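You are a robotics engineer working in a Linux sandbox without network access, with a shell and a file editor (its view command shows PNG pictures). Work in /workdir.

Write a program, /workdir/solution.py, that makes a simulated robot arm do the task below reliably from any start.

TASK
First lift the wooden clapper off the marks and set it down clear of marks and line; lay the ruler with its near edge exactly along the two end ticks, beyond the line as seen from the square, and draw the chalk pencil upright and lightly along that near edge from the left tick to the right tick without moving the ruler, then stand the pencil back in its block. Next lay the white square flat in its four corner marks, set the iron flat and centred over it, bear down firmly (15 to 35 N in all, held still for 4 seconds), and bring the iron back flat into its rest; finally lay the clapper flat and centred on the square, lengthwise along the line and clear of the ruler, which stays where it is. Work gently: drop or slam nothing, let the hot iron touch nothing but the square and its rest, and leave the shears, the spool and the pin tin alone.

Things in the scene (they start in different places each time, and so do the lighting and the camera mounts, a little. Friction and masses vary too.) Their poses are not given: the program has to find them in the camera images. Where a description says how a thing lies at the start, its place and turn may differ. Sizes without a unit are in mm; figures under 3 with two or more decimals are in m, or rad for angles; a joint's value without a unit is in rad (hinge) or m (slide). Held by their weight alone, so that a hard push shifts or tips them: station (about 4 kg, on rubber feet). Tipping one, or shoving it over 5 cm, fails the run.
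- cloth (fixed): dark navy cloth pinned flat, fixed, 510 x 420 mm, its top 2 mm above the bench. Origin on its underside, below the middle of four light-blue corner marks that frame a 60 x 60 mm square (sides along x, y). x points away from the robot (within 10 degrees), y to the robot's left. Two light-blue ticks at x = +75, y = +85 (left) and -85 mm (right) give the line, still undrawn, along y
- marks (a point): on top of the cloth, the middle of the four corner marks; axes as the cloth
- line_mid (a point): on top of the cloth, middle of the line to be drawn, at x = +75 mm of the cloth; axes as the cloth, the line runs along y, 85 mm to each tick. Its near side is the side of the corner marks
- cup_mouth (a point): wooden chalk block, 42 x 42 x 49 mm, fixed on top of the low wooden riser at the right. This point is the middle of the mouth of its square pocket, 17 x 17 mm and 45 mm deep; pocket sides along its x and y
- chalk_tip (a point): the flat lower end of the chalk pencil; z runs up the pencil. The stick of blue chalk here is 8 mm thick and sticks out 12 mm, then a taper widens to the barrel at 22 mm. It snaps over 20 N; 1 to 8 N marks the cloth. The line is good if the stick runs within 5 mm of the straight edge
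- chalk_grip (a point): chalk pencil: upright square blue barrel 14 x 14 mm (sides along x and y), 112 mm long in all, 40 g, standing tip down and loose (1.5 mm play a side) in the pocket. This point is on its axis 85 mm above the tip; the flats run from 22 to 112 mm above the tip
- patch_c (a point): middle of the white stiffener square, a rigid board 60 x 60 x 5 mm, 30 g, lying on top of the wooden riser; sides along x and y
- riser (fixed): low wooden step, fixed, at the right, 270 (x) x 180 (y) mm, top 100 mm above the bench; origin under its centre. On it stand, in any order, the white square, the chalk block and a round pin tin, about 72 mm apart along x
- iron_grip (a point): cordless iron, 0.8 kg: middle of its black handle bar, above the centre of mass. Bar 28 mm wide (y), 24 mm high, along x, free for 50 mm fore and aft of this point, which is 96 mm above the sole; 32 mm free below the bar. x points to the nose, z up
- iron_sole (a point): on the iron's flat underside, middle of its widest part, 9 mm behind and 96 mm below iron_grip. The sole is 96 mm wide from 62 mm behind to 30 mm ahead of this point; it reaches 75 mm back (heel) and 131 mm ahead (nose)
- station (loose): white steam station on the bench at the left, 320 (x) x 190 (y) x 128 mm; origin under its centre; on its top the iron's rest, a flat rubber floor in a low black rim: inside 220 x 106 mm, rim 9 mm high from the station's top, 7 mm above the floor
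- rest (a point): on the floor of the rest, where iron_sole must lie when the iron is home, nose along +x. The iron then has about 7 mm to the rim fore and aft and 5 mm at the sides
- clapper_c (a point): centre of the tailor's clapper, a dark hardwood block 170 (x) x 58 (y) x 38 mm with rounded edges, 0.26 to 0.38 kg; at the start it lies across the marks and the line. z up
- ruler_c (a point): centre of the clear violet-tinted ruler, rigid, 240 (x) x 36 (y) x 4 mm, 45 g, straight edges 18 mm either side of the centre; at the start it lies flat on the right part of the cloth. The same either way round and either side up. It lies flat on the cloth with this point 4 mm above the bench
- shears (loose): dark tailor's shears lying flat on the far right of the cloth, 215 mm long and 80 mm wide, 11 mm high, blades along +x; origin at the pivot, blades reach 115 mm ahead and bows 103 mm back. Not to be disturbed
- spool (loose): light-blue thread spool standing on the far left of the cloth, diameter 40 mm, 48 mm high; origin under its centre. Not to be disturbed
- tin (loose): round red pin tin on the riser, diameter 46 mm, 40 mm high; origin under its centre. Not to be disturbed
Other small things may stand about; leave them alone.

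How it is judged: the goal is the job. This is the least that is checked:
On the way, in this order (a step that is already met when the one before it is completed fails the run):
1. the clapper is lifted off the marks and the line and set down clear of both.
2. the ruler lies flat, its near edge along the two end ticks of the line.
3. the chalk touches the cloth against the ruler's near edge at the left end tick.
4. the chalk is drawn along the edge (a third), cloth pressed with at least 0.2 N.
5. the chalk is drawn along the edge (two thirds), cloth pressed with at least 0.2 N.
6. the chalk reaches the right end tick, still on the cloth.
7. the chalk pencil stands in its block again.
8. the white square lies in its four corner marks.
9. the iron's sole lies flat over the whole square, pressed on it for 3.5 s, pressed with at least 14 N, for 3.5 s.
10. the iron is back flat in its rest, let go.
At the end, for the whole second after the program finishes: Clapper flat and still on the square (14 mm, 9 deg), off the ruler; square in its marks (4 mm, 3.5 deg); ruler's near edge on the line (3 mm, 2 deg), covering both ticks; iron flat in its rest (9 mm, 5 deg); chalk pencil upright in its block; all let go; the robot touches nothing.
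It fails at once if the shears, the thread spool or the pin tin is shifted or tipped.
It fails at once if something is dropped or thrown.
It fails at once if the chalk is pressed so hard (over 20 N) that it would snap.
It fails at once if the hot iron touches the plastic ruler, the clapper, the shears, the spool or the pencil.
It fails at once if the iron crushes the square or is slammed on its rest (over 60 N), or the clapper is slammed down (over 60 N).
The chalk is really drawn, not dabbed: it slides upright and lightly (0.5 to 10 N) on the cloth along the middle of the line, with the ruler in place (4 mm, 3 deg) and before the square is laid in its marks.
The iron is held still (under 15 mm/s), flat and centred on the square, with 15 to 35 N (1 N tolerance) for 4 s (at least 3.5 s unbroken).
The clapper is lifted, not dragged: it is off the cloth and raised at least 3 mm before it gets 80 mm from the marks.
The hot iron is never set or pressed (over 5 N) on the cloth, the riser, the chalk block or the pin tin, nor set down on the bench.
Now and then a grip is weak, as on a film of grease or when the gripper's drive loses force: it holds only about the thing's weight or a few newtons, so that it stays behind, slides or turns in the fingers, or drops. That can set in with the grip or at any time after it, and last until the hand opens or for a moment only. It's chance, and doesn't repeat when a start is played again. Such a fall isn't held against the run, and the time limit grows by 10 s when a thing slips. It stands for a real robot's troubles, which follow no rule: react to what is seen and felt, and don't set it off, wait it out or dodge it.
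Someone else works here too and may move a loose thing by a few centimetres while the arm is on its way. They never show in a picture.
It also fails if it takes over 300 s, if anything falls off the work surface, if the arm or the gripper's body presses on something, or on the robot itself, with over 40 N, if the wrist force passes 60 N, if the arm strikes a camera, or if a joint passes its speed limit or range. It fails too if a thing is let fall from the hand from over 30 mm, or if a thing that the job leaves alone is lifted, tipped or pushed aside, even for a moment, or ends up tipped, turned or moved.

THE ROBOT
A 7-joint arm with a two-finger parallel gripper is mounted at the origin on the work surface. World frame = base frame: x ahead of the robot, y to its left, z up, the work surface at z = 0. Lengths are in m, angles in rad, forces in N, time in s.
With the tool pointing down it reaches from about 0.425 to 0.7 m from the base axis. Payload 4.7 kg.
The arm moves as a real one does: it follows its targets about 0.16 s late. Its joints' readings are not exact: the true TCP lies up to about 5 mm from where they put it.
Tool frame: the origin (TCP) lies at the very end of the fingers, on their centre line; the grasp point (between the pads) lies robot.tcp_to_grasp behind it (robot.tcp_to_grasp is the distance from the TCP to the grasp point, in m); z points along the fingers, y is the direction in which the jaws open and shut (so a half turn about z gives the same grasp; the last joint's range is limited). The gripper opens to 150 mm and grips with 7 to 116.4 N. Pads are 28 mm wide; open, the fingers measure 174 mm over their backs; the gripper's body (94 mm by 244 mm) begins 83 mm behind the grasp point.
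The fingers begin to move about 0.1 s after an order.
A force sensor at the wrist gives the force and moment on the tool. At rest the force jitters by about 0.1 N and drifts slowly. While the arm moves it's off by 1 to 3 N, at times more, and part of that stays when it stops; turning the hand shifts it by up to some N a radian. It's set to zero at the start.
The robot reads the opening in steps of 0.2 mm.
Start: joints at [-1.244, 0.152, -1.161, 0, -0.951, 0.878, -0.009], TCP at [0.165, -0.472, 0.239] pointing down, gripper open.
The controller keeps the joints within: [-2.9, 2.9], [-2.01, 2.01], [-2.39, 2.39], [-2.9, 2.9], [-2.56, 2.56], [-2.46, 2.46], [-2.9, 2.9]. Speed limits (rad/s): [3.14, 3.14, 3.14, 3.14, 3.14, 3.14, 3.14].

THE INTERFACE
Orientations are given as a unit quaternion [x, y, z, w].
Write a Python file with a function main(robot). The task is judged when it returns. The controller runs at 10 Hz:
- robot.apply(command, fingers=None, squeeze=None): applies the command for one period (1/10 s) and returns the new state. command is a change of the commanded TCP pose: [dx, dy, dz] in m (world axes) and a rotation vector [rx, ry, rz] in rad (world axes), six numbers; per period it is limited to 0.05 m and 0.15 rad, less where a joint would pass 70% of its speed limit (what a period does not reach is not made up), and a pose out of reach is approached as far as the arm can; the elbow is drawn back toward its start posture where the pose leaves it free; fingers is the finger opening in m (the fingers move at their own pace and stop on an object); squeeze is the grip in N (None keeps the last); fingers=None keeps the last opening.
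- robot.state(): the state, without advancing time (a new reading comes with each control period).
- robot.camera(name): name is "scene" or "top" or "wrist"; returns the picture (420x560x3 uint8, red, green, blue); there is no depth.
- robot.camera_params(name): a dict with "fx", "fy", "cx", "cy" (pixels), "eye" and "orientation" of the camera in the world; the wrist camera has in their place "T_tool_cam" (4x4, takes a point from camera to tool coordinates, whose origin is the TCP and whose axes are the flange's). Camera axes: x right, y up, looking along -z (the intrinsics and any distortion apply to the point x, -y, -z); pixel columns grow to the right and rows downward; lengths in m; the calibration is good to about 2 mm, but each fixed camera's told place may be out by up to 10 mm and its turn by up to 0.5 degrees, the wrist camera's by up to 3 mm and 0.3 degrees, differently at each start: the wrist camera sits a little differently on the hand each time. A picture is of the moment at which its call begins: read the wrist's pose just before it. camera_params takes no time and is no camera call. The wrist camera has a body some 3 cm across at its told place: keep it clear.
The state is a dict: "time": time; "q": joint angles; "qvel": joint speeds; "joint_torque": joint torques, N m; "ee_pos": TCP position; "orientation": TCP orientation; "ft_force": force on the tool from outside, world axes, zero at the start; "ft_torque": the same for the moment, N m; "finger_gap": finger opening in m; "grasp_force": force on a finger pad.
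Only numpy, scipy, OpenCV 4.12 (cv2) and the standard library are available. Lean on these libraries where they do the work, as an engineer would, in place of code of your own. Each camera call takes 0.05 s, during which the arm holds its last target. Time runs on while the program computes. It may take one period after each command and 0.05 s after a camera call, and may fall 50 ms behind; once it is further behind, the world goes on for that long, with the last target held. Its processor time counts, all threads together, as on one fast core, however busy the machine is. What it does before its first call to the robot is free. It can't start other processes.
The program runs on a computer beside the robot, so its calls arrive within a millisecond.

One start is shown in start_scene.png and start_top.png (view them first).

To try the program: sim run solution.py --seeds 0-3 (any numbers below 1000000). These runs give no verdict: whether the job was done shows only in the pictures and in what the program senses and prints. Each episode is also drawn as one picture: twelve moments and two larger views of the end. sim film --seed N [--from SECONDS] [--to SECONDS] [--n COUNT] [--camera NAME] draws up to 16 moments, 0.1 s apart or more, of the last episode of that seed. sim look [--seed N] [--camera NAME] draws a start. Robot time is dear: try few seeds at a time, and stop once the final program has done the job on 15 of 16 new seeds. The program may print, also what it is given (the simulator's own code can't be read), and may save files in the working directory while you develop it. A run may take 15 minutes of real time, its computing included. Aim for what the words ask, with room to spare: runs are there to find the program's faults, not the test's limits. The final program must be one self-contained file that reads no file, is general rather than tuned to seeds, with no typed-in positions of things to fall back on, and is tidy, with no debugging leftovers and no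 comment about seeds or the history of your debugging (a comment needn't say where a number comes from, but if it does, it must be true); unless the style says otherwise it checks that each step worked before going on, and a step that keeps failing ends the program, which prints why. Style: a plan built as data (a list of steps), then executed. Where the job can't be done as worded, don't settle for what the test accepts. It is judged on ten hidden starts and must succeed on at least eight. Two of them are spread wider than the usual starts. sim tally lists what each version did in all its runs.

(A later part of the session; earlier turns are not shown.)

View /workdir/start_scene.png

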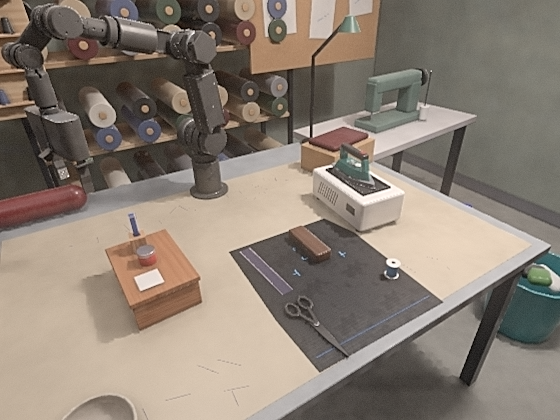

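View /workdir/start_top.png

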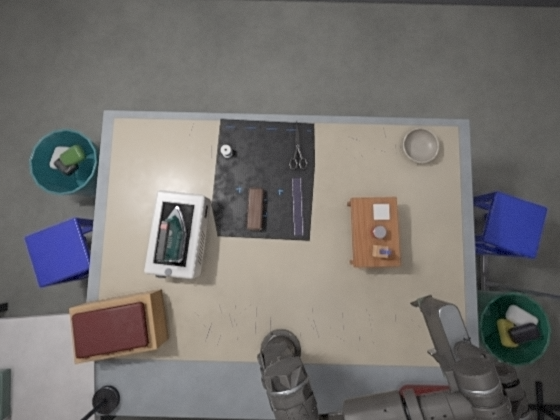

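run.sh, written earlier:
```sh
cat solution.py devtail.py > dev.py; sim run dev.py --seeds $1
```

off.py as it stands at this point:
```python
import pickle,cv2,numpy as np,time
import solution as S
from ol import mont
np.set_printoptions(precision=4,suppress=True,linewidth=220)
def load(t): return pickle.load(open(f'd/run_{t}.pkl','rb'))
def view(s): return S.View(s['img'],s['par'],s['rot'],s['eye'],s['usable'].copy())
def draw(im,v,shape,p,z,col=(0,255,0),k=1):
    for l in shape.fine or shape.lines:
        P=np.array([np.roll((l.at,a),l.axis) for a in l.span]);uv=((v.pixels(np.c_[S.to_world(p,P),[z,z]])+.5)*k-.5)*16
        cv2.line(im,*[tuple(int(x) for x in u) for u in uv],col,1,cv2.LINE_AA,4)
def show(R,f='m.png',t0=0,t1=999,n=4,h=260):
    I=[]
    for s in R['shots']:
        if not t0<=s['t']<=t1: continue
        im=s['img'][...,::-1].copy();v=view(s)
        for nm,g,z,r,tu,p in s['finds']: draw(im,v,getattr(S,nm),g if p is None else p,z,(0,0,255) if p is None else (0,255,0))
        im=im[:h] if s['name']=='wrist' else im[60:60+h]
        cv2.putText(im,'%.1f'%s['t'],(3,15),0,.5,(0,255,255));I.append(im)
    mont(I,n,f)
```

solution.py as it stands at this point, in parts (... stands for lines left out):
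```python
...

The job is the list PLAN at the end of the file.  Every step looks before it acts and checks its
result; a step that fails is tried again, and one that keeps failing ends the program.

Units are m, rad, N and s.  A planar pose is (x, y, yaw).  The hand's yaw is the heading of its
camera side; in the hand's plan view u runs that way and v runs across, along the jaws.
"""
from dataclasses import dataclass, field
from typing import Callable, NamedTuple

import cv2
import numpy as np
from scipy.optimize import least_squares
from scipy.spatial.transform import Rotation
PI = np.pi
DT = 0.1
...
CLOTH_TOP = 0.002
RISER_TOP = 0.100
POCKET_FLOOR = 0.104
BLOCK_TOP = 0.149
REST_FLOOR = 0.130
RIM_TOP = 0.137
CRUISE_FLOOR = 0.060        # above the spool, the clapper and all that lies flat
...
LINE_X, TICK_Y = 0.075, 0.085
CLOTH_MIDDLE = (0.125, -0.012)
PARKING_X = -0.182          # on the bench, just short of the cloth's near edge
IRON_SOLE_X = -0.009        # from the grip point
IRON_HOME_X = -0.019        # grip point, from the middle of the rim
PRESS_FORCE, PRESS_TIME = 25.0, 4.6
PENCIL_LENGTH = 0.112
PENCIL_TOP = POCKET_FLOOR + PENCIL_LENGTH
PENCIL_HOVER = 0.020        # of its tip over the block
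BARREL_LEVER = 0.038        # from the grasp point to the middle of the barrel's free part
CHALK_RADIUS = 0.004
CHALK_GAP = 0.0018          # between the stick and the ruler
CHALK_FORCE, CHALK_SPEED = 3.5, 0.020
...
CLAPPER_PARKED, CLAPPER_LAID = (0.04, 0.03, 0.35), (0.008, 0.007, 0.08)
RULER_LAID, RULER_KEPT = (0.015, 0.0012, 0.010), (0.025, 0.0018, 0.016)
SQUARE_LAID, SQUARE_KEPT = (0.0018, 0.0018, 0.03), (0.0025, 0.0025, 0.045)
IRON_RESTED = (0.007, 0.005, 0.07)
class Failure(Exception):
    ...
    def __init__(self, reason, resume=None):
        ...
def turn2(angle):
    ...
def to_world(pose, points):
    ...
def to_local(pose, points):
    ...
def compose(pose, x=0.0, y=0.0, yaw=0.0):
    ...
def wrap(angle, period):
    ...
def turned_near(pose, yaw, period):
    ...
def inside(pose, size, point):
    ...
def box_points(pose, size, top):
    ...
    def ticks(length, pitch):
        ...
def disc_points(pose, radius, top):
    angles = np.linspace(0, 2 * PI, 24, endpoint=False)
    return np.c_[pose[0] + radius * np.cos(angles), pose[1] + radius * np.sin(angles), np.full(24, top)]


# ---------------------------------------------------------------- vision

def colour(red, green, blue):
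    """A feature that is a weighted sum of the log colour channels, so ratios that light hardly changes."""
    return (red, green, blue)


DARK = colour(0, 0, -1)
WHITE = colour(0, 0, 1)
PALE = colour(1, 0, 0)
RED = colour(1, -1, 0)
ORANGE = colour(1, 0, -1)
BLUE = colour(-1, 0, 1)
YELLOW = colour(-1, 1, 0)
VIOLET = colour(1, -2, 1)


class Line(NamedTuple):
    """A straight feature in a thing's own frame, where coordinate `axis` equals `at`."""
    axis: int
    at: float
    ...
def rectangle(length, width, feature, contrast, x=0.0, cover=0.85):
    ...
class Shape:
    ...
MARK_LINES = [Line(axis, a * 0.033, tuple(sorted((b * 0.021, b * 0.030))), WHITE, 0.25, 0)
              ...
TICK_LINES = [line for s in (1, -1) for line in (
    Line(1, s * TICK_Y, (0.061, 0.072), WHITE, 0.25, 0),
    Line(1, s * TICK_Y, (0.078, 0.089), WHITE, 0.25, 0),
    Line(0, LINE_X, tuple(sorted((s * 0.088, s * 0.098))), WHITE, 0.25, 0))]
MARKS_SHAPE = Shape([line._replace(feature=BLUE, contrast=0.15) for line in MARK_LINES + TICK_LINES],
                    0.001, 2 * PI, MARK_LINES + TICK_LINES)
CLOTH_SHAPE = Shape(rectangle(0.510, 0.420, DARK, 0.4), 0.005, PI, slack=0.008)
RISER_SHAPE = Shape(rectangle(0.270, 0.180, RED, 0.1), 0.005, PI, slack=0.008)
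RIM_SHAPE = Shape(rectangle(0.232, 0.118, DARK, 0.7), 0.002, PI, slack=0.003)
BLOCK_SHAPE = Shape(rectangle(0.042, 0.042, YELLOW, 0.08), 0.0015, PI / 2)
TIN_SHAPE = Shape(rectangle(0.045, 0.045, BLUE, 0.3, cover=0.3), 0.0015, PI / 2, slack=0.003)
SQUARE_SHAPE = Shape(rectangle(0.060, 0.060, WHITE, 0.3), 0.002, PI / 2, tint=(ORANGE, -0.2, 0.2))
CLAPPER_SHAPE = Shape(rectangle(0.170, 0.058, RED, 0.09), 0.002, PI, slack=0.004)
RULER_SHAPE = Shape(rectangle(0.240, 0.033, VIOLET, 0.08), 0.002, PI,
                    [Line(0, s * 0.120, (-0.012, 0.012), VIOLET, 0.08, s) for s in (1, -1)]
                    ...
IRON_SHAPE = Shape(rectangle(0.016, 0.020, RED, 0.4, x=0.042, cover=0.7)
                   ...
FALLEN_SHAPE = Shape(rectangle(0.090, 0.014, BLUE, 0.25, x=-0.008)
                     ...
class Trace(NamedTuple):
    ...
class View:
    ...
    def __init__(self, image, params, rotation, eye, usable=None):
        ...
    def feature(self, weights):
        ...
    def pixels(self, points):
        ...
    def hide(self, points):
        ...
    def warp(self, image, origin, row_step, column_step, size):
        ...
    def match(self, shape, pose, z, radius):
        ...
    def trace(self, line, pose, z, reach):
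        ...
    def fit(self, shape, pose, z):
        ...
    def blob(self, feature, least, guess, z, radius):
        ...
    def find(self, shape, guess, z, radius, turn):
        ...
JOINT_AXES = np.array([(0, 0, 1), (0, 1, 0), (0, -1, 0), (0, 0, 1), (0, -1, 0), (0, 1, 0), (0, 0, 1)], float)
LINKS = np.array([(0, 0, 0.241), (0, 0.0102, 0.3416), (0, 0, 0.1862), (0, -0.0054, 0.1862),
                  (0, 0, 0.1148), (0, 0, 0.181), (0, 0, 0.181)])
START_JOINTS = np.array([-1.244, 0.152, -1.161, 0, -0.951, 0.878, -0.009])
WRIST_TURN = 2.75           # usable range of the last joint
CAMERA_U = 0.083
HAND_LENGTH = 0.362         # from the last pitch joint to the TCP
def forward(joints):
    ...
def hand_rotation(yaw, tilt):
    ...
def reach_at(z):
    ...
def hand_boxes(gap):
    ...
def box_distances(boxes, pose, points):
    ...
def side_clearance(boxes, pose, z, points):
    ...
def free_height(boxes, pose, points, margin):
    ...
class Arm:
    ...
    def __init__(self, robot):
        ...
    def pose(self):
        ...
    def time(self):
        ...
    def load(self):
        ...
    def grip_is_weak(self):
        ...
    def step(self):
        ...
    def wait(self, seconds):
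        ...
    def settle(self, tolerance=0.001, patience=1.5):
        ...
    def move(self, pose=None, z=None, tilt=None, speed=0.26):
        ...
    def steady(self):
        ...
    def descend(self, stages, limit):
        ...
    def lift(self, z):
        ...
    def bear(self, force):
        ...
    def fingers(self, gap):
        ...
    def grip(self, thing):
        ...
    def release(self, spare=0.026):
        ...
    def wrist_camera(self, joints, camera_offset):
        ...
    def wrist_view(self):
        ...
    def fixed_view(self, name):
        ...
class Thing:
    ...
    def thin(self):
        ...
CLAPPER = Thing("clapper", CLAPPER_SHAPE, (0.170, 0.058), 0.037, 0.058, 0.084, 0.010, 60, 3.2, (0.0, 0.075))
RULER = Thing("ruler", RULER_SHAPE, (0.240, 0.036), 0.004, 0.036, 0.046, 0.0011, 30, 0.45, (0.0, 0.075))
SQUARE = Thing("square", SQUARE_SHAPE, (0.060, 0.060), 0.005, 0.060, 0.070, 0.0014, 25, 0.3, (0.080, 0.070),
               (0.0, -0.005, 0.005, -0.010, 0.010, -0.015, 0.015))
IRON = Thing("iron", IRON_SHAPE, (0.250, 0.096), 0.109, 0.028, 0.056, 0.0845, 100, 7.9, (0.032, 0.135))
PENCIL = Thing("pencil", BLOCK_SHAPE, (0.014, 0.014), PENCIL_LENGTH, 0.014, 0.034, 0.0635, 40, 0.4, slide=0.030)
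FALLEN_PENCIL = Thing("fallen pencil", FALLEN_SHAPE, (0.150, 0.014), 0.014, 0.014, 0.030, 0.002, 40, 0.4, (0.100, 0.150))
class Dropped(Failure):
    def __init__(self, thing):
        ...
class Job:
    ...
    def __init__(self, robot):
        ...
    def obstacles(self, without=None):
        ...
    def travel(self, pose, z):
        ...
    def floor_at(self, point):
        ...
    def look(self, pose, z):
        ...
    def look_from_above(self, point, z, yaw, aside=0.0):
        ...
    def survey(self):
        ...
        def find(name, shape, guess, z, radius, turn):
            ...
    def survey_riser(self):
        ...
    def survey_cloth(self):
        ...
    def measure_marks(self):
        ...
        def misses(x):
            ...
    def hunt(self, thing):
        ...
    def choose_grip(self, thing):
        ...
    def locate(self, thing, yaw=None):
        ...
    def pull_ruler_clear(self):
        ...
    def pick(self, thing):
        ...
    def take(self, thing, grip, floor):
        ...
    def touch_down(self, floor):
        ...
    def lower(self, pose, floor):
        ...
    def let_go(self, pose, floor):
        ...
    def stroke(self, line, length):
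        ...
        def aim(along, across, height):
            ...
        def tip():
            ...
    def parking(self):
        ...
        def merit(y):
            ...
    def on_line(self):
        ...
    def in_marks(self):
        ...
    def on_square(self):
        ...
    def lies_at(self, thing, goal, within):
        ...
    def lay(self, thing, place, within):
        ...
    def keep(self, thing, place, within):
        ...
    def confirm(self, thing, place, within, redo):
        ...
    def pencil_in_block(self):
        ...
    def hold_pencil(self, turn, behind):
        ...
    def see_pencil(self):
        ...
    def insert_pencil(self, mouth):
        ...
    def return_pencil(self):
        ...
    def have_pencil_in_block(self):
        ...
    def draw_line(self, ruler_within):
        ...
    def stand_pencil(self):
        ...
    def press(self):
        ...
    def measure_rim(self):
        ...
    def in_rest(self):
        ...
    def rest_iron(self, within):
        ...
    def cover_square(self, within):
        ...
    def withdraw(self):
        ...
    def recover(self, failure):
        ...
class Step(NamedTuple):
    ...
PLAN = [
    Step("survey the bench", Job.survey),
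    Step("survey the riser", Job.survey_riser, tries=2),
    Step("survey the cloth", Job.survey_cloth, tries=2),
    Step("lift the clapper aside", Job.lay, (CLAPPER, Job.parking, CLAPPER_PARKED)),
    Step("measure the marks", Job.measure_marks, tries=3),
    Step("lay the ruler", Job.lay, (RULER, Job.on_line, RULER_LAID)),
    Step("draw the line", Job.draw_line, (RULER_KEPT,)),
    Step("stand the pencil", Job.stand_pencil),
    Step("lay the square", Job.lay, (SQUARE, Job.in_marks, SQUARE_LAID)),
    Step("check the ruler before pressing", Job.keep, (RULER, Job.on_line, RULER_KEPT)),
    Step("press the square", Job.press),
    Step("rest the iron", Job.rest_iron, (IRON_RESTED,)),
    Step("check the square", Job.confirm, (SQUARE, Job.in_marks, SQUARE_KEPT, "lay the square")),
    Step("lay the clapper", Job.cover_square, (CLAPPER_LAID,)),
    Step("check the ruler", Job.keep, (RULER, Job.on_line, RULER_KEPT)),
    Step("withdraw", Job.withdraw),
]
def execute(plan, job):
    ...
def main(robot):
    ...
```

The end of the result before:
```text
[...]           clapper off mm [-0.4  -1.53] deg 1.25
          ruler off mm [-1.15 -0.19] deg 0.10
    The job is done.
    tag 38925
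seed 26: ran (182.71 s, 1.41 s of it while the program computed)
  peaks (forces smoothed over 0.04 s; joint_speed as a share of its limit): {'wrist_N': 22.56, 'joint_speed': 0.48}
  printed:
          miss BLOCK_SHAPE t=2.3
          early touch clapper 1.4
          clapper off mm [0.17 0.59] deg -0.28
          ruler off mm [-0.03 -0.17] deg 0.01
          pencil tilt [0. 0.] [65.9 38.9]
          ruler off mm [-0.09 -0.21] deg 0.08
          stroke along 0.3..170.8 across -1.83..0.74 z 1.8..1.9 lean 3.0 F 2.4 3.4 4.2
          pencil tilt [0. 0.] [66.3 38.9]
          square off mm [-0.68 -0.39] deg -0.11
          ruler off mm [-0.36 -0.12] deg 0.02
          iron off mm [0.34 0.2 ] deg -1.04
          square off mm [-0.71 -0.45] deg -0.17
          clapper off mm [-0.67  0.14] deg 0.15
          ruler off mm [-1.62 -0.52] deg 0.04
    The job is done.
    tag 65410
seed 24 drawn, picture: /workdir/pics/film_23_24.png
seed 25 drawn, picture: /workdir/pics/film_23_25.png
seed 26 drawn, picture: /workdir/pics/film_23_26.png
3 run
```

```bash
cd /workdir && python3 - <<'E'
import pickle,numpy as np
np.set_printoptions(linewidth=200,precision=1,suppress=True)
for t in (52683,38925,65410):
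    R=pickle.load(open(f'd/run_{t}.pkl','rb'))
    T,F=R['ev'][-1]; k=np.where((F>1)&(T[:,2]<5))[0]; T=T[k[0]:k[-1]+1]
    print(t); print(T[::5,0]); print(T[::5,1]); print(T[-4:,:2].T)
E
sed -n '176p;566p;739p' solution.py
```

View /workdir/pics/film_23_26.png

```text
52683
[  0.1   0.7   3.1   7.   12.5  19.7  28.3  38.2  48.3  58.3  68.3  78.4  88.4  98.5 108.5 118.5 128.4 138.6 148.7 158.8 166.9 169.9]
[0.1 0.4 0.5 0.6 0.1 0.1 0.1 0.  0.  0.  0.  0.  0.  0.1 0.4 0.8 1.2 0.4 0.4 0.4 0.4 0.3]
[[170.3 170.6 170.7 170.8]
 [  0.3  -0.   -0.5  -1.9]]
38925
[  0.5   1.6   4.2   8.4  14.1  21.3  30.   39.9  50.   60.   69.9  79.8  89.9  99.9 109.9 119.9 130.  140.  150.  159.9 167.7 171. ]
[-0.   0.5  0.4  0.4  0.3  0.2  0.1  0.  -0.1 -0.2 -0.3 -0.4  0.1  0.1  0.1  0.1  0.1  0.1 -0.  -0.1  0.1  0.5]
[[170.  170.5 171.  171.2]
 [  0.5   0.7   0.5   0.3]]
65410
[  0.3   0.9   3.4   7.3  12.8  20.   28.6  38.5  48.6  58.6  68.6  78.7  88.8  98.8 108.9 118.9 129.  139.  149.2 159.3 167.3 170.3]
[0.1 0.4 0.6 0.7 0.1 0.1 0.  0.  0.  0.  0.  0.  0.  0.  0.1 0.2 0.3 0.4 0.5 0.5 0.4 0.3]
[[170.3 170.6 170.8 170.8]
 [  0.3   0.1  -0.4  -1.8]]
                     + [Line(1, s * 0.0045, (-0.073, -0.063), BLUE, 0.1, s) for s in (1, -1)], 0.0015, 2 * PI, slack=0.003)
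FALLEN_PENCIL = Thing("fallen pencil", FALLEN_SHAPE, (0.150, 0.014), 0.014, 0.014, 0.030, 0.002, 40, 0.4, (0.100, 0.150))
        for x, y, yaw in ((0, 0, 0), (0, 0, -PI / 2), (0.13, 0, 0), (-0.13, 0, 0), (0, 0.15, -PI / 2), (0, -0.15, -PI / 2)):
```

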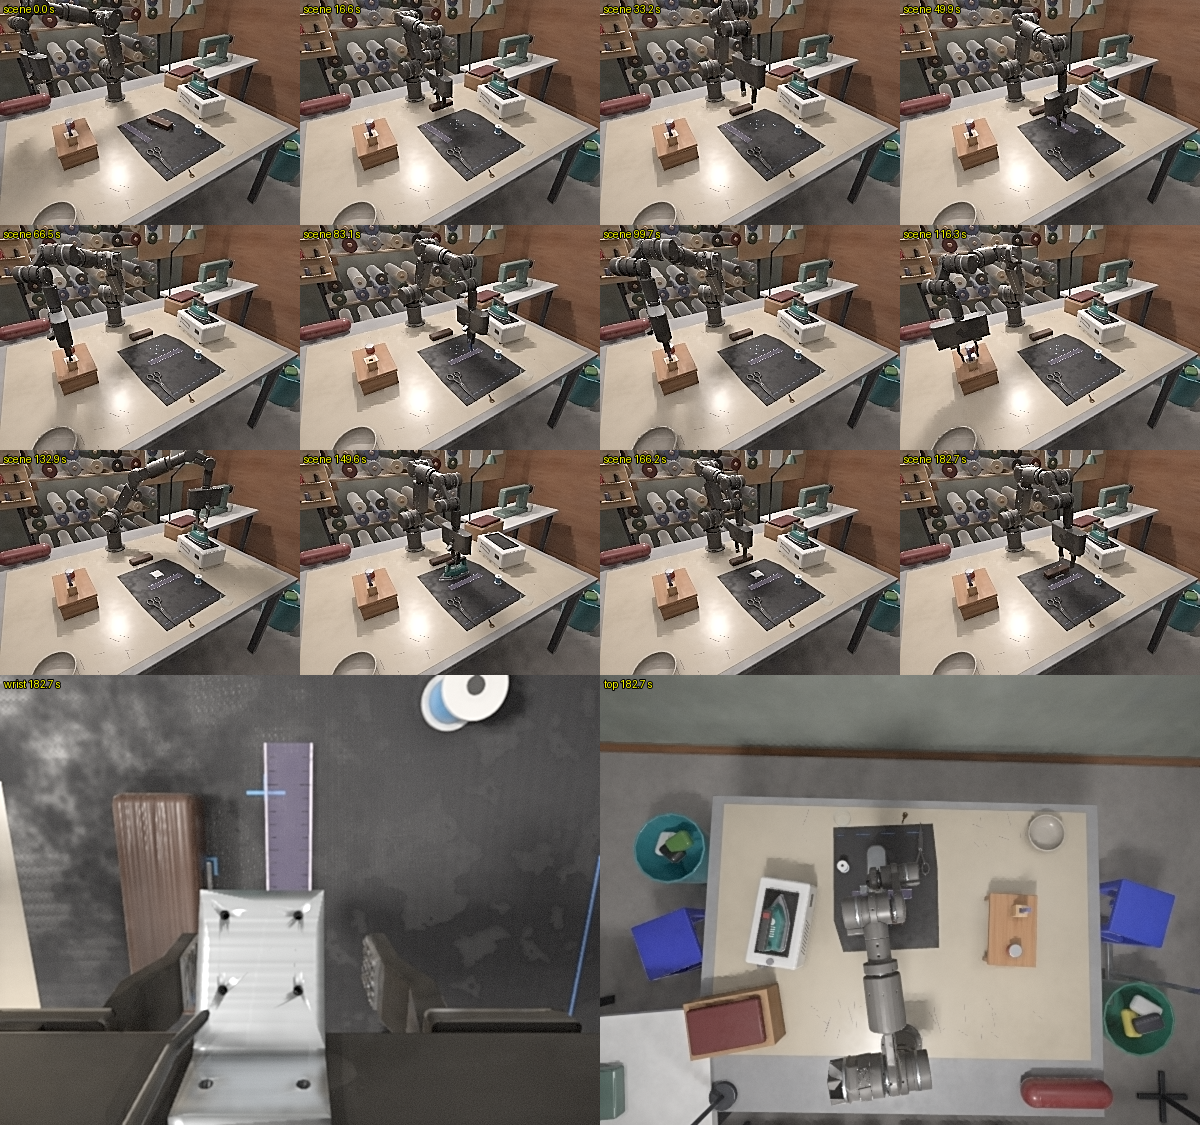

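```bash
cd /workdir && python3 - <<'E'
s=open('solution.py').read()
def r(a,b):
    global s
    assert s.count(a)==1,a
    s=s.replace(a,b)
r("from dataclasses import dataclass, field","from dataclasses import dataclass")
r("for s in (1, -1)], 0.0015, 2 * PI, slack=0.003)\n\n\nclass Trace","for s in (1, -1)],\n                     0.0015, 2 * PI, slack=0.003)\n\n\nclass Trace")
r("0.002, 40, 0.4, (0.100, 0.150))","0.002, 40, 0.4,\n                      (0.100, 0.150))")
r("(-0.13, 0, 0), (0, 0.15, -PI / 2), (0, -0.15","(-0.13, 0, 0),\n                          (0, 0.15, -PI / 2), (0, -0.15")
r('''def colour(red, green, blue):
    """A feature that is a weighted sum of the log colour channels, so ratios that light hardly changes."""
    return (red, green, blue)


DARK = colour(0, 0, -1)
WHITE = colour(0, 0, 1)
PALE = colour(1, 0, 0)
RED = colour(1, -1, 0)
ORANGE = colour(1, 0, -1)
BLUE = colour(-1, 0, 1)
YELLOW = colour(-1, 1, 0)
VIOLET = colour(1, -2, 1)
''','''# A feature is a weighted sum of the logs of red, green and blue, so its contrasts hardly change with the light.
DARK = (0, 0, -1)
WHITE = (0, 0, 1)
PALE = (1, 0, 0)
RED = (1, -1, 0)
ORANGE = (1, 0, -1)
BLUE = (-1, 0, 1)
YELLOW = (-1, 1, 0)
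VIOLET = (1, -2, 1)
''')
open('solution.py','w').write(s)
E
python3 -m pyflakes solution.py; awk 'length>120' solution.py; grep -n "colour(" solution.py
python3 - <<'E'
import re,collections
s=open('/workdir/solution.py').read()
c=collections.Counter(re.findall(r'[A-Za-z_]\w+',s))
print([n for n in set(re.findall(r'def (\w+)',s))|set(re.findall(r'\b([A-Z_]{3,})\b',s)) if c[n]==1])
E
md5sum solution.py; sim run solution.py --seeds 200-203 | grep -v ": done"
```

```text
['main', 'INTER_LINEAR', 'WARP_INVERSE_MAP']
6a9c0f3efec2c44eb86e77cc47cbde69  solution.py
seed 200: ran (178.79 s, 1.24 s of it while the program computed)
  peaks (forces smoothed over 0.04 s; joint_speed as a share of its limit): {'wrist_N': 20.37, 'joint_speed': 0.5}
  printed:
    The job is done.
seed 201: ran (195.55 s, 1.55 s of it while the program computed)
  peaks (forces smoothed over 0.04 s; joint_speed as a share of its limit): {'wrist_N': 21.64, 'joint_speed': 0.58}
  printed:
    141.3 s  press the square: the grip on the iron is weak
    The job is done.
seed 202: ran (224.23 s, 1.33 s of it while the program computed)
  peaks (forces smoothed over 0.04 s; joint_speed as a share of its limit): {'wrist_N': 21.29, 'joint_speed': 0.49}
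  printed:
     16.8 s  lift the clapper aside: the grip on the clapper is weak
     88.4 s  draw the line: the chalk did not meet the cloth where it should
    The job is done.
seed 203: ran (191.92 s, 1.38 s of it while the program computed)
  peaks (forces smoothed over 0.04 s; joint_speed as a share of its limit): {'wrist_N': 20.77, 'joint_speed': 0.69}
  printed:
     69.3 s  draw the line: the grip on the pencil is weak
    The job is done.
seed 200 drawn, picture: /workdir/pics/film_27_200.png
seed 201 drawn, picture: /workdir/pics/film_27_201.png
seed 202 drawn, picture: /workdir/pics/film_27_202.png
seed 203 drawn, picture: /workdir/pics/film_27_203.png
4 run
```

View /workdir/pics/film_27_202.png

```bash
cd /workdir && sim film --seed 202 --from 80 --to 95 --n 12 --camera wrist; sim film --seed 202 --from 70 --to 125 --n 16 --camera scene
```

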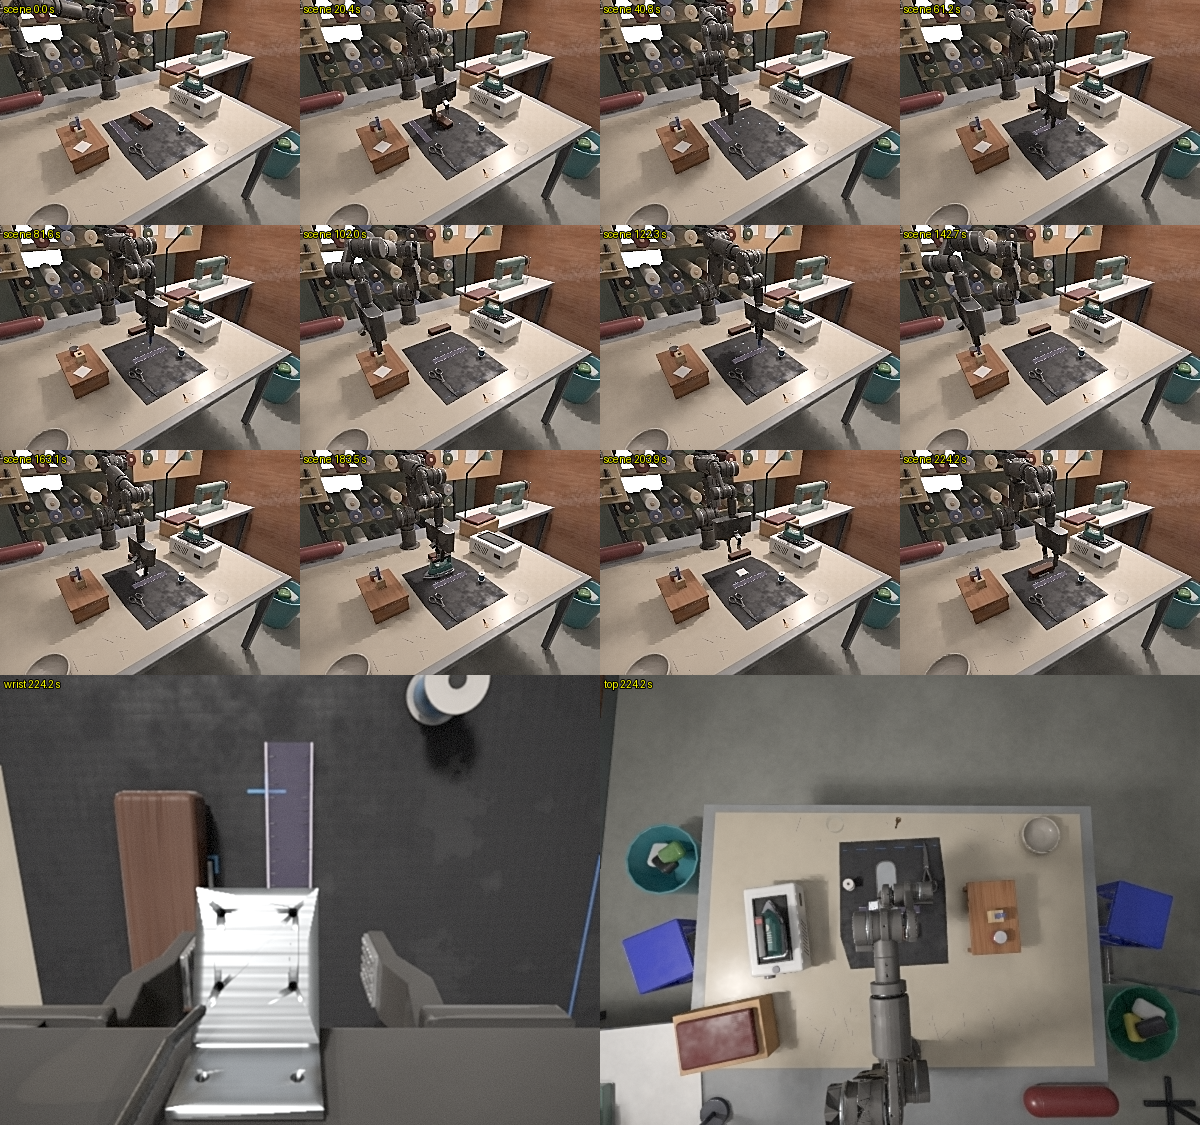

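```text
picture: /workdir/pics/part_1_202.png
picture: /workdir/pics/part_2_202.png
```

View /workdir/pics/part_1_202.png

View /workdir/pics/part_2_202.png

```bash
cd /workdir && sim tally | tail -3
```

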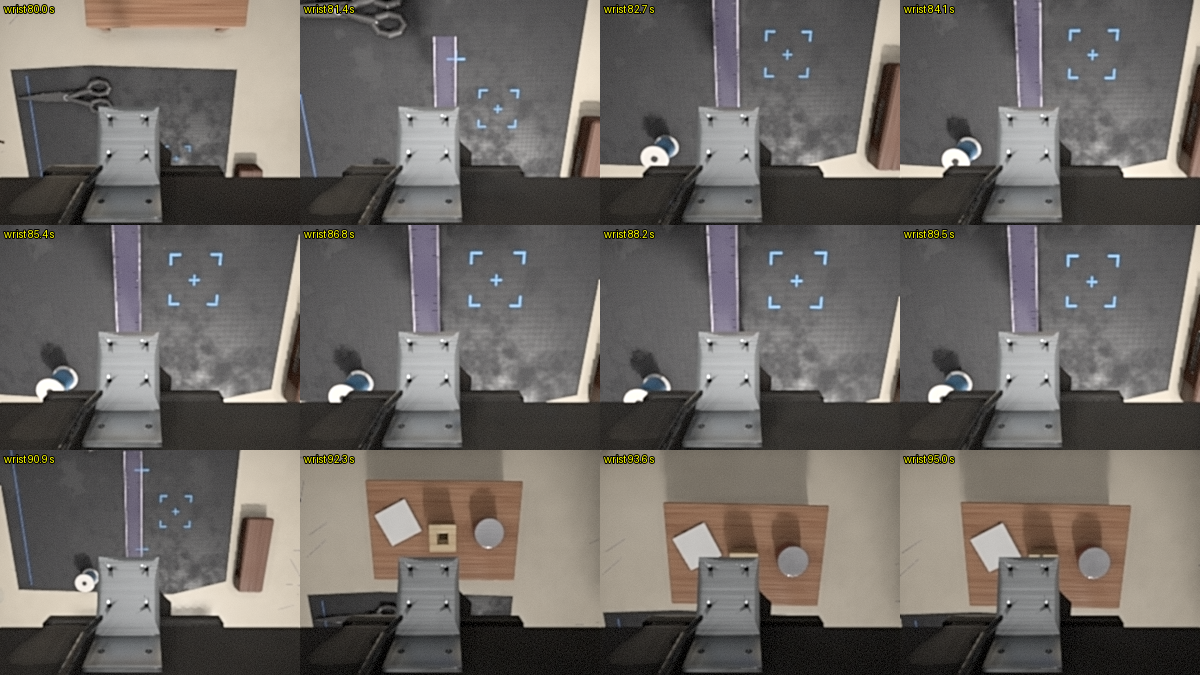

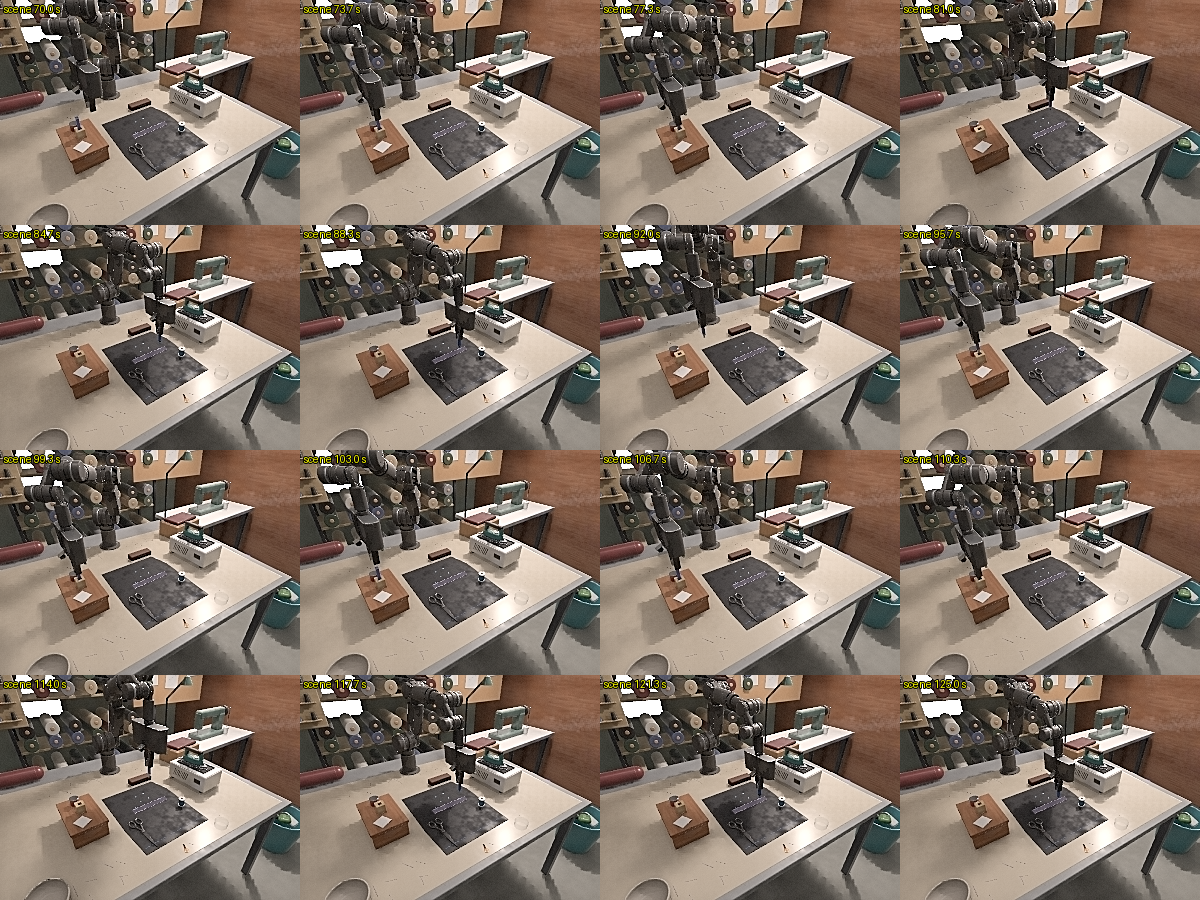

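```text
version 12, devi.py: 1 runs, on seeds 23; peak wrist force 21 N, highest fall 4 mm, largest shift of a thing to be left alone 0 mm
version 13, dev.py: 3 runs, on seeds 24-26; peak wrist force 23 N, highest fall 0 mm, largest shift of a thing to be left alone 0 mm
version 14, solution.py as it stands: 4 runs, on seeds 200-203; peak wrist force 22 N, highest fall 0 mm, largest shift of a thing to be left alone 0 mm
```

```bash
cd /workdir && sh run.sh 202 | grep -v ": done"; python3 - <<'E'
import pickle,numpy as np,glob,os
np.set_printoptions(linewidth=220,precision=1,suppress=True)
for f in sorted(glob.glob('d/run_*.pkl'),key=os.path.getmtime)[-4:]:
    R=pickle.load(open(f,'rb'))
    for T,F in R['ev']:
        k=np.where(T[:,2]<46)[0][0]; e=min(k+70,len(T))
        print(f); print(T[k:e:2,2]); print(F[k:e:2])
E
```

```text
seed 202: ran (205.72 s, 1.52 s of it while the program computed)
  peaks (forces smoothed over 0.04 s; joint_speed as a share of its limit): {'wrist_N': 21.22, 'joint_speed': 0.49}
  printed:
          clapper off mm [-0.62  0.35] deg -1.46
          ruler off mm [ 0.9  -0.34] deg 0.15
          pencil tilt [0. 0.] [74.6 42.1]
          ruler off mm [ 0.66 -0.33] deg 0.11
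          stroke along -0.2..171.0 across -0.35..0.69 z 2.1..2.4 lean 2.2 F 2.5 3.4 4.1
          pencil tilt [0. 0.] [75.1 41.9]
          square off mm [-0.04 -0.35] deg -0.00
          ruler off mm [ 0.59 -0.37] deg 0.18
          early touch iron 12.2
    136.7 s  press the square: the grip on the iron is weak
          early touch iron 5.8
    153.9 s  press the square: the iron slid in the fingers
          iron off mm [-0.6 -0.9] deg -0.12
          square off mm [ 0.06 -0.41] deg 0.07
          clapper off mm [-0.65 -0.53] deg 0.22
          ruler off mm [-0.95 -0.38] deg 0.13
    The job is done.
    tag 50750
seed 202 drawn, picture: /workdir/pics/film_28_202.png
1 run
d/run_38925.pkl
[45.2 43.6 40.9 37.6 34.8 32.4 30.  27.6 25.2 22.8 20.4 18.  15.6 13.2 11.3 10.3  9.3  8.2  7.1  6.2  6.9  6.8  6.3  5.7  5.2  4.6  4.   3.4  2.8  2.2  1.9  1.8  1.8  1.8  1.8]
[-0.1  0.2 -0.   0.1 -0.2  0.4 -0.   0.   0.   0.   0.3 -0.  -0.1  0.1  0.   0.2  0.2  0.3  0.1 -0.2  0.3  0.1  0.   0.   0.  -0.  -0.1  0.1 -0.1 -0.1  2.2  3.6  3.4  3.1  3. ]
d/run_65410.pkl
[45.7 43.8 40.9 37.5 34.8 32.4 29.9 27.6 25.2 22.8 20.4 18.  15.6 13.2 11.4 10.4  9.5  8.5  7.5  6.6  5.8  6.4  6.2  5.7  5.2  4.6  3.9  3.3  2.7  2.2  1.9  1.8  1.8  1.8  1.8]
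[ 0.  -0.   0.  -0.1  0.1  0.1  0.1  0.   0.   0.1  0.3  0.2  0.3  0.1  0.  -0.1  0.1  0.2  0.1  0.2 -0.2 -0.2  0.  -0.1  0.1  0.1  0.1 -0.  -0.1 -0.   1.8  3.5  3.3  3.1  2.8]
d/run_52683.pkl
[45.2 43.6 41.9 38.  35.  32.4 30.  27.6 25.2 22.8 20.4 17.9 15.6 13.2 11.4 10.4  9.4  8.4  7.4  6.4  6.2  6.6  6.2  5.8  5.2  4.6  3.9  3.3  2.8  2.4  2.2  2.1  2.1  2.1  2.2]
[-0.1 -0.2  0.5 -0.2 -0.1  0.   0.1  0.1  0.1 -0.1 -0.  -0.2 -0.   0.2 -0.2  0.   0.3  0.1  0.1 -0.   0.   0.   0.   0.1  0.1 -0.1 -0.1  0.1 -0.2  0.7  2.8  3.3  3.3  2.9  2.7]
d/run_50750.pkl
[45.2 43.5 41.4 37.7 34.9 32.4 30.  27.6 25.2 22.8 20.4 18.  15.6 13.2 11.3 10.5  9.7  8.8  7.9  7.1  6.2  5.3  5.9  5.6  5.1  4.5  4.   3.3  2.7  2.4  2.2  2.2  2.2  2.3  2.2]
[ 0.1  0.   0.3  0.1 -0.1  0.2  0.3 -0.2  0.1  0.2  0.1 -0.1 -0.1 -0.3 -0.   0.1 -0.1  0.1  0.1  0.2 -0.1  0.   0.1  0.   0.1  0.   0.   0.   0.2  1.3  3.1  2.9  2.8  2.5  2.6]
```

```bash
cd /workdir && sim run solution.py --seeds 204-207 | grep -v ": done"
```

```text
seed 204: ran (177.06 s, 1.21 s of it while the program computed)
  peaks (forces smoothed over 0.04 s; joint_speed as a share of its limit): {'wrist_N': 21.07, 'joint_speed': 0.49}
  printed:
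    The job is done.
seed 205: ran (177.65 s, 1.2 s of it while the program computed)
  peaks (forces smoothed over 0.04 s; joint_speed as a share of its limit): {'wrist_N': 21.25, 'joint_speed': 0.5}
  printed:
    The job is done.
seed 206: ran (184.75 s, 1.3 s of it while the program computed)
  peaks (forces smoothed over 0.04 s; joint_speed as a share of its limit): {'wrist_N': 21.06, 'joint_speed': 0.48}
  printed:
    The job is done.
seed 207: ran (197.17 s, 1.17 s of it while the program computed)
  peaks (forces smoothed over 0.04 s; joint_speed as a share of its limit): {'wrist_N': 20.44, 'joint_speed': 0.48}
  printed:
     68.5 s  draw the line: the grip on the pencil is weak
    The job is done.
seed 204 drawn, picture: /workdir/pics/film_32_204.png
seed 205 drawn, picture: /workdir/pics/film_32_205.png
seed 206 drawn, picture: /workdir/pics/film_32_206.png
seed 207 drawn, picture: /workdir/pics/film_32_207.png
4 run
```

```bash
cd /workdir && sim run solution.py --seeds 208-211 | grep -v ": done"
```

```text
seed 208: ran (190.93 s, 1.63 s of it while the program computed)
  peaks (forces smoothed over 0.04 s; joint_speed as a share of its limit): {'wrist_N': 20.91, 'joint_speed': 0.48}
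  printed:
     46.4 s  lay the ruler: the ruler slipped out of the fingers
    The job is done.
seed 209: ran (190.71 s, 1.21 s of it while the program computed)
  peaks (forces smoothed over 0.04 s; joint_speed as a share of its limit): {'wrist_N': 20.57, 'joint_speed': 0.5}
  printed:
    171.2 s  lay the clapper: the grip on the clapper is weak
    The job is done.
seed 210: ran (178.69 s, 1.14 s of it while the program computed)
  peaks (forces smoothed over 0.04 s; joint_speed as a share of its limit): {'wrist_N': 21.08, 'joint_speed': 0.57}
  printed:
    The job is done.
seed 211: ran (179.4 s, 1.3 s of it while the program computed)
  peaks (forces smoothed over 0.04 s; joint_speed as a share of its limit): {'wrist_N': 20.54, 'joint_speed': 0.53}
  printed:
    The job is done.
seed 208 drawn, picture: /workdir/pics/film_36_208.png
seed 209 drawn, picture: /workdir/pics/film_36_209.png
seed 210 drawn, picture: /workdir/pics/film_36_210.png
seed 211 drawn, picture: /workdir/pics/film_36_211.png
4 run
```

```bash
cd /workdir && sim run solution.py --seeds 212-215 | grep -v ": done"; sim tally | tail -4; md5sum solution.py
python3 - <<'E'
import cv2,glob,numpy as np,re
fs={}
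for f in glob.glob('pics/film_*_2[01][0-9].png'):
    n,s=map(int,re.findall(r'\d+',f))
    if n!=28: fs[s]=f
ims=[]
for s in sorted(fs):
    im=cv2.imread(fs[s]); a=im[450:675,900:1200]; b=cv2.resize(im[675:1125,0:600],(300,225),interpolation=cv2.INTER_AREA); c=im[800:1025,710:1070]
    t=np.hstack([a,b,c]); cv2.putText(t,str(s),(5,215),0,0.8,(0,0,255),2); ims.append(t)
for k in (0,1):
    g=ims[8*k:8*k+8]; cv2.imwrite(f'ends{k}.png',np.vstack([np.hstack(g[i:i+2]) for i in range(0,8,2)]))
E
```

```text
seed 212: ran (183.04 s, 1.34 s of it while the program computed)
  peaks (forces smoothed over 0.04 s; joint_speed as a share of its limit): {'wrist_N': 20.64, 'joint_speed': 0.6}
  printed:
    The job is done.
seed 213: ran (200.57 s, 1.32 s of it while the program computed)
  peaks (forces smoothed over 0.04 s; joint_speed as a share of its limit): {'wrist_N': 21.57, 'joint_speed': 0.5}
  printed:
     48.6 s  lay the ruler: the grip on the ruler is weak
    181.7 s  lay the clapper: the grip on the clapper is weak
    The job is done.
seed 214: ran (193.07 s, 1.17 s of it while the program computed)
  peaks (forces smoothed over 0.04 s; joint_speed as a share of its limit): {'wrist_N': 20.8, 'joint_speed': 0.6}
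  printed:
    173.4 s  lay the clapper: the grip on the clapper is weak
    The job is done.
seed 215: ran (193.37 s, 1.23 s of it while the program computed)
  peaks (forces smoothed over 0.04 s; joint_speed as a share of its limit): {'wrist_N': 20.56, 'joint_speed': 0.57}
  printed:
    138.0 s  press the square: the grip on the iron is weak
    The job is done.
seed 212 drawn, picture: /workdir/pics/film_40_212.png
seed 213 drawn, picture: /workdir/pics/film_40_213.png
seed 214 drawn, picture: /workdir/pics/film_40_214.png
seed 215 drawn, picture: /workdir/pics/film_40_215.png
4 run
version 12, devi.py: 1 runs, on seeds 23; peak wrist force 21 N, highest fall 4 mm, largest shift of a thing to be left alone 0 mm
version 13, dev.py: 3 runs, on seeds 24-26; peak wrist force 23 N, highest fall 0 mm, largest shift of a thing to be left alone 0 mm
version 14, solution.py as it stands: 16 runs, on seeds 200-215; peak wrist force 22 N, highest fall 0 mm, largest shift of a thing to be left alone 0 mm
version 15, dev.py: 1 runs, on seeds 202; peak wrist force 21 N, highest fall 0 mm, largest shift of a thing to be left alone 0 mm
6a9c0f3efec2c44eb86e77cc47cbde69  solution.py
```

View /workdir/ends0.png

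View /workdir/ends1.png

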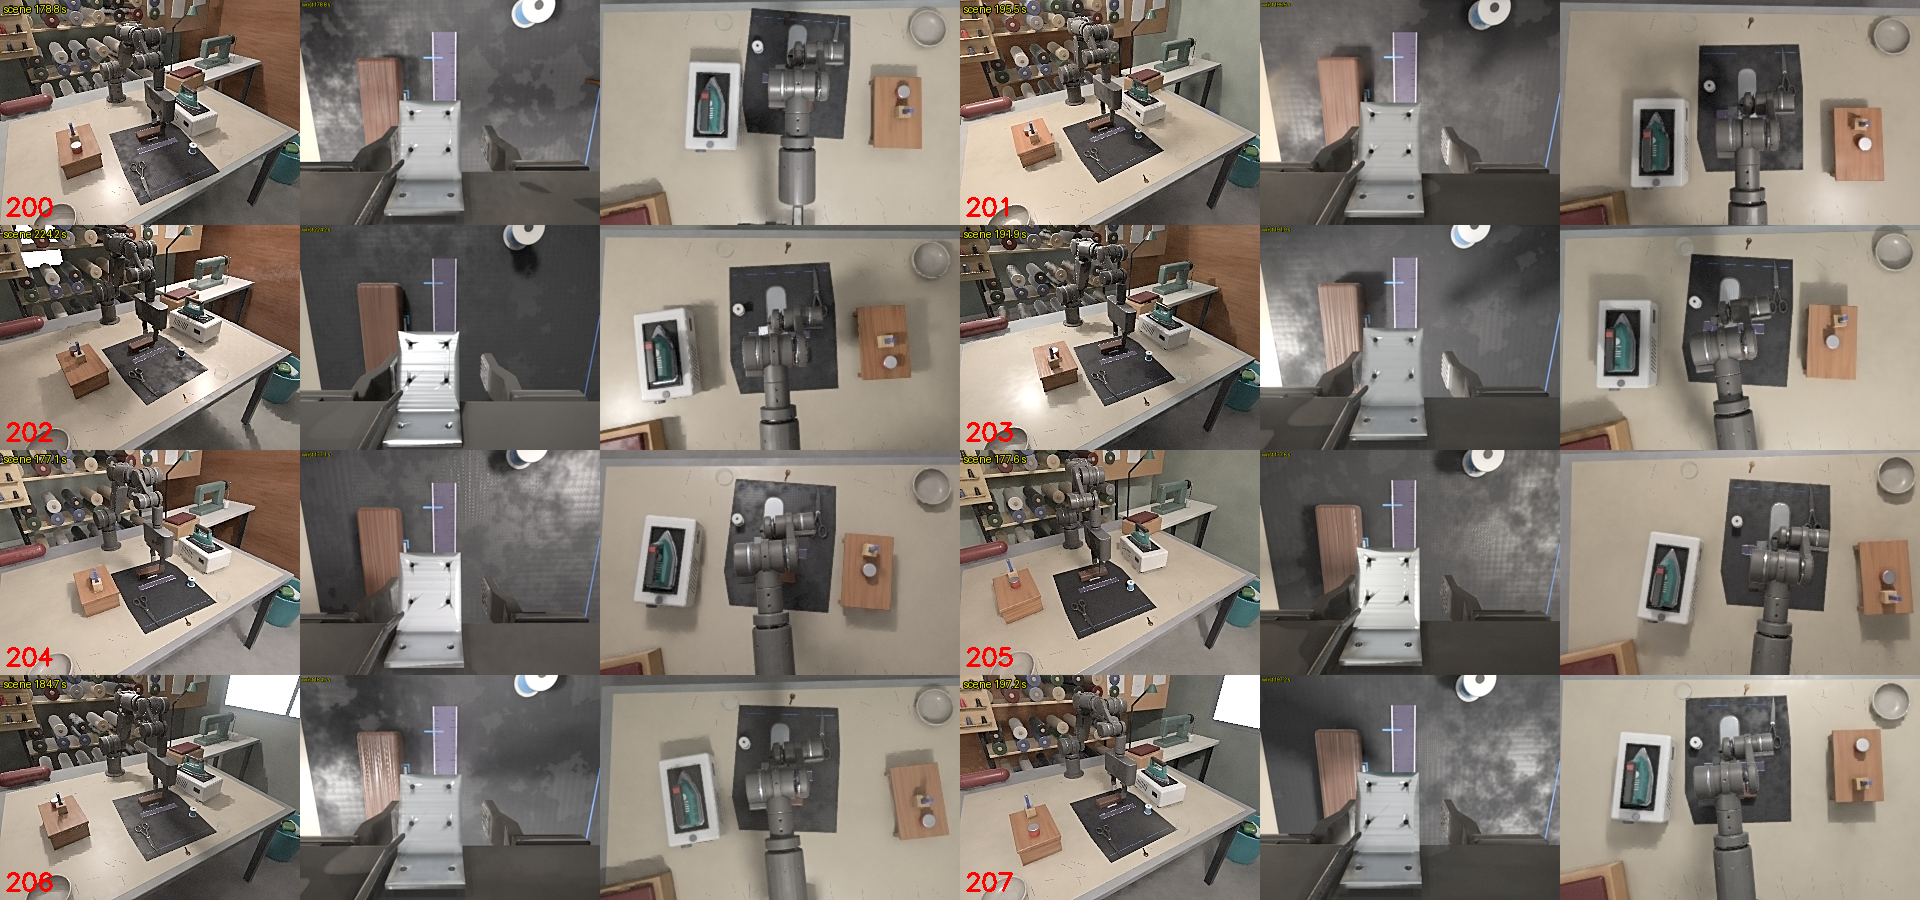

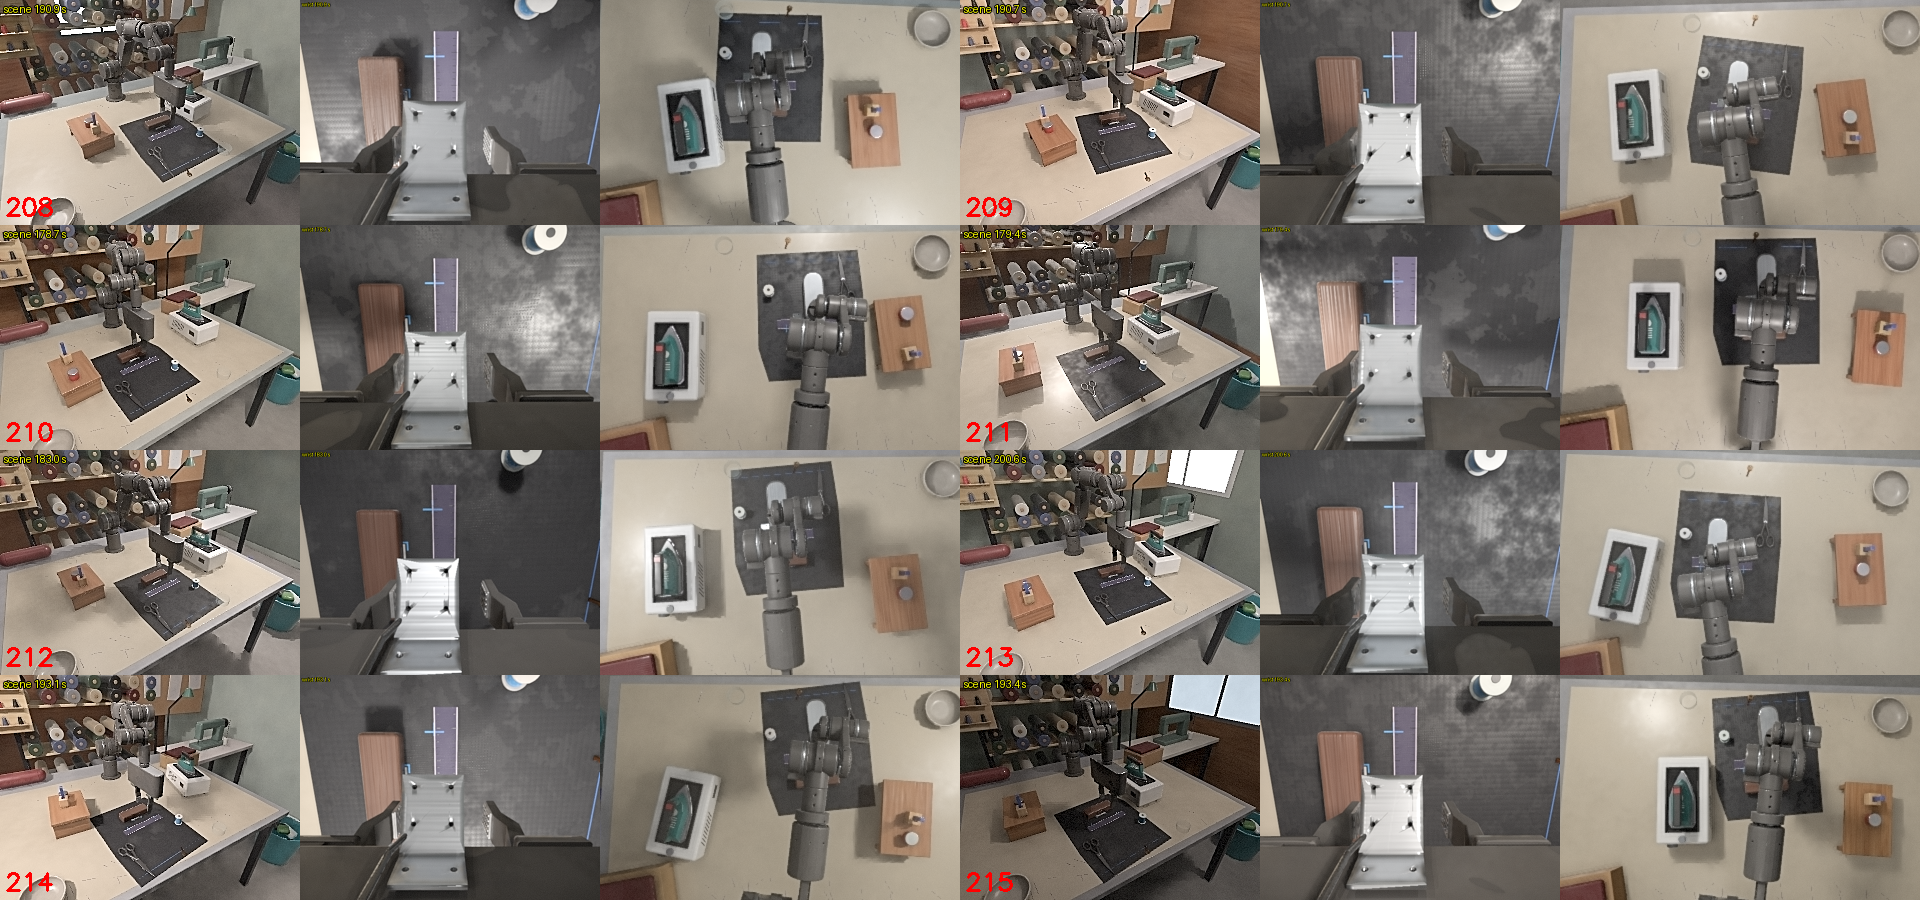

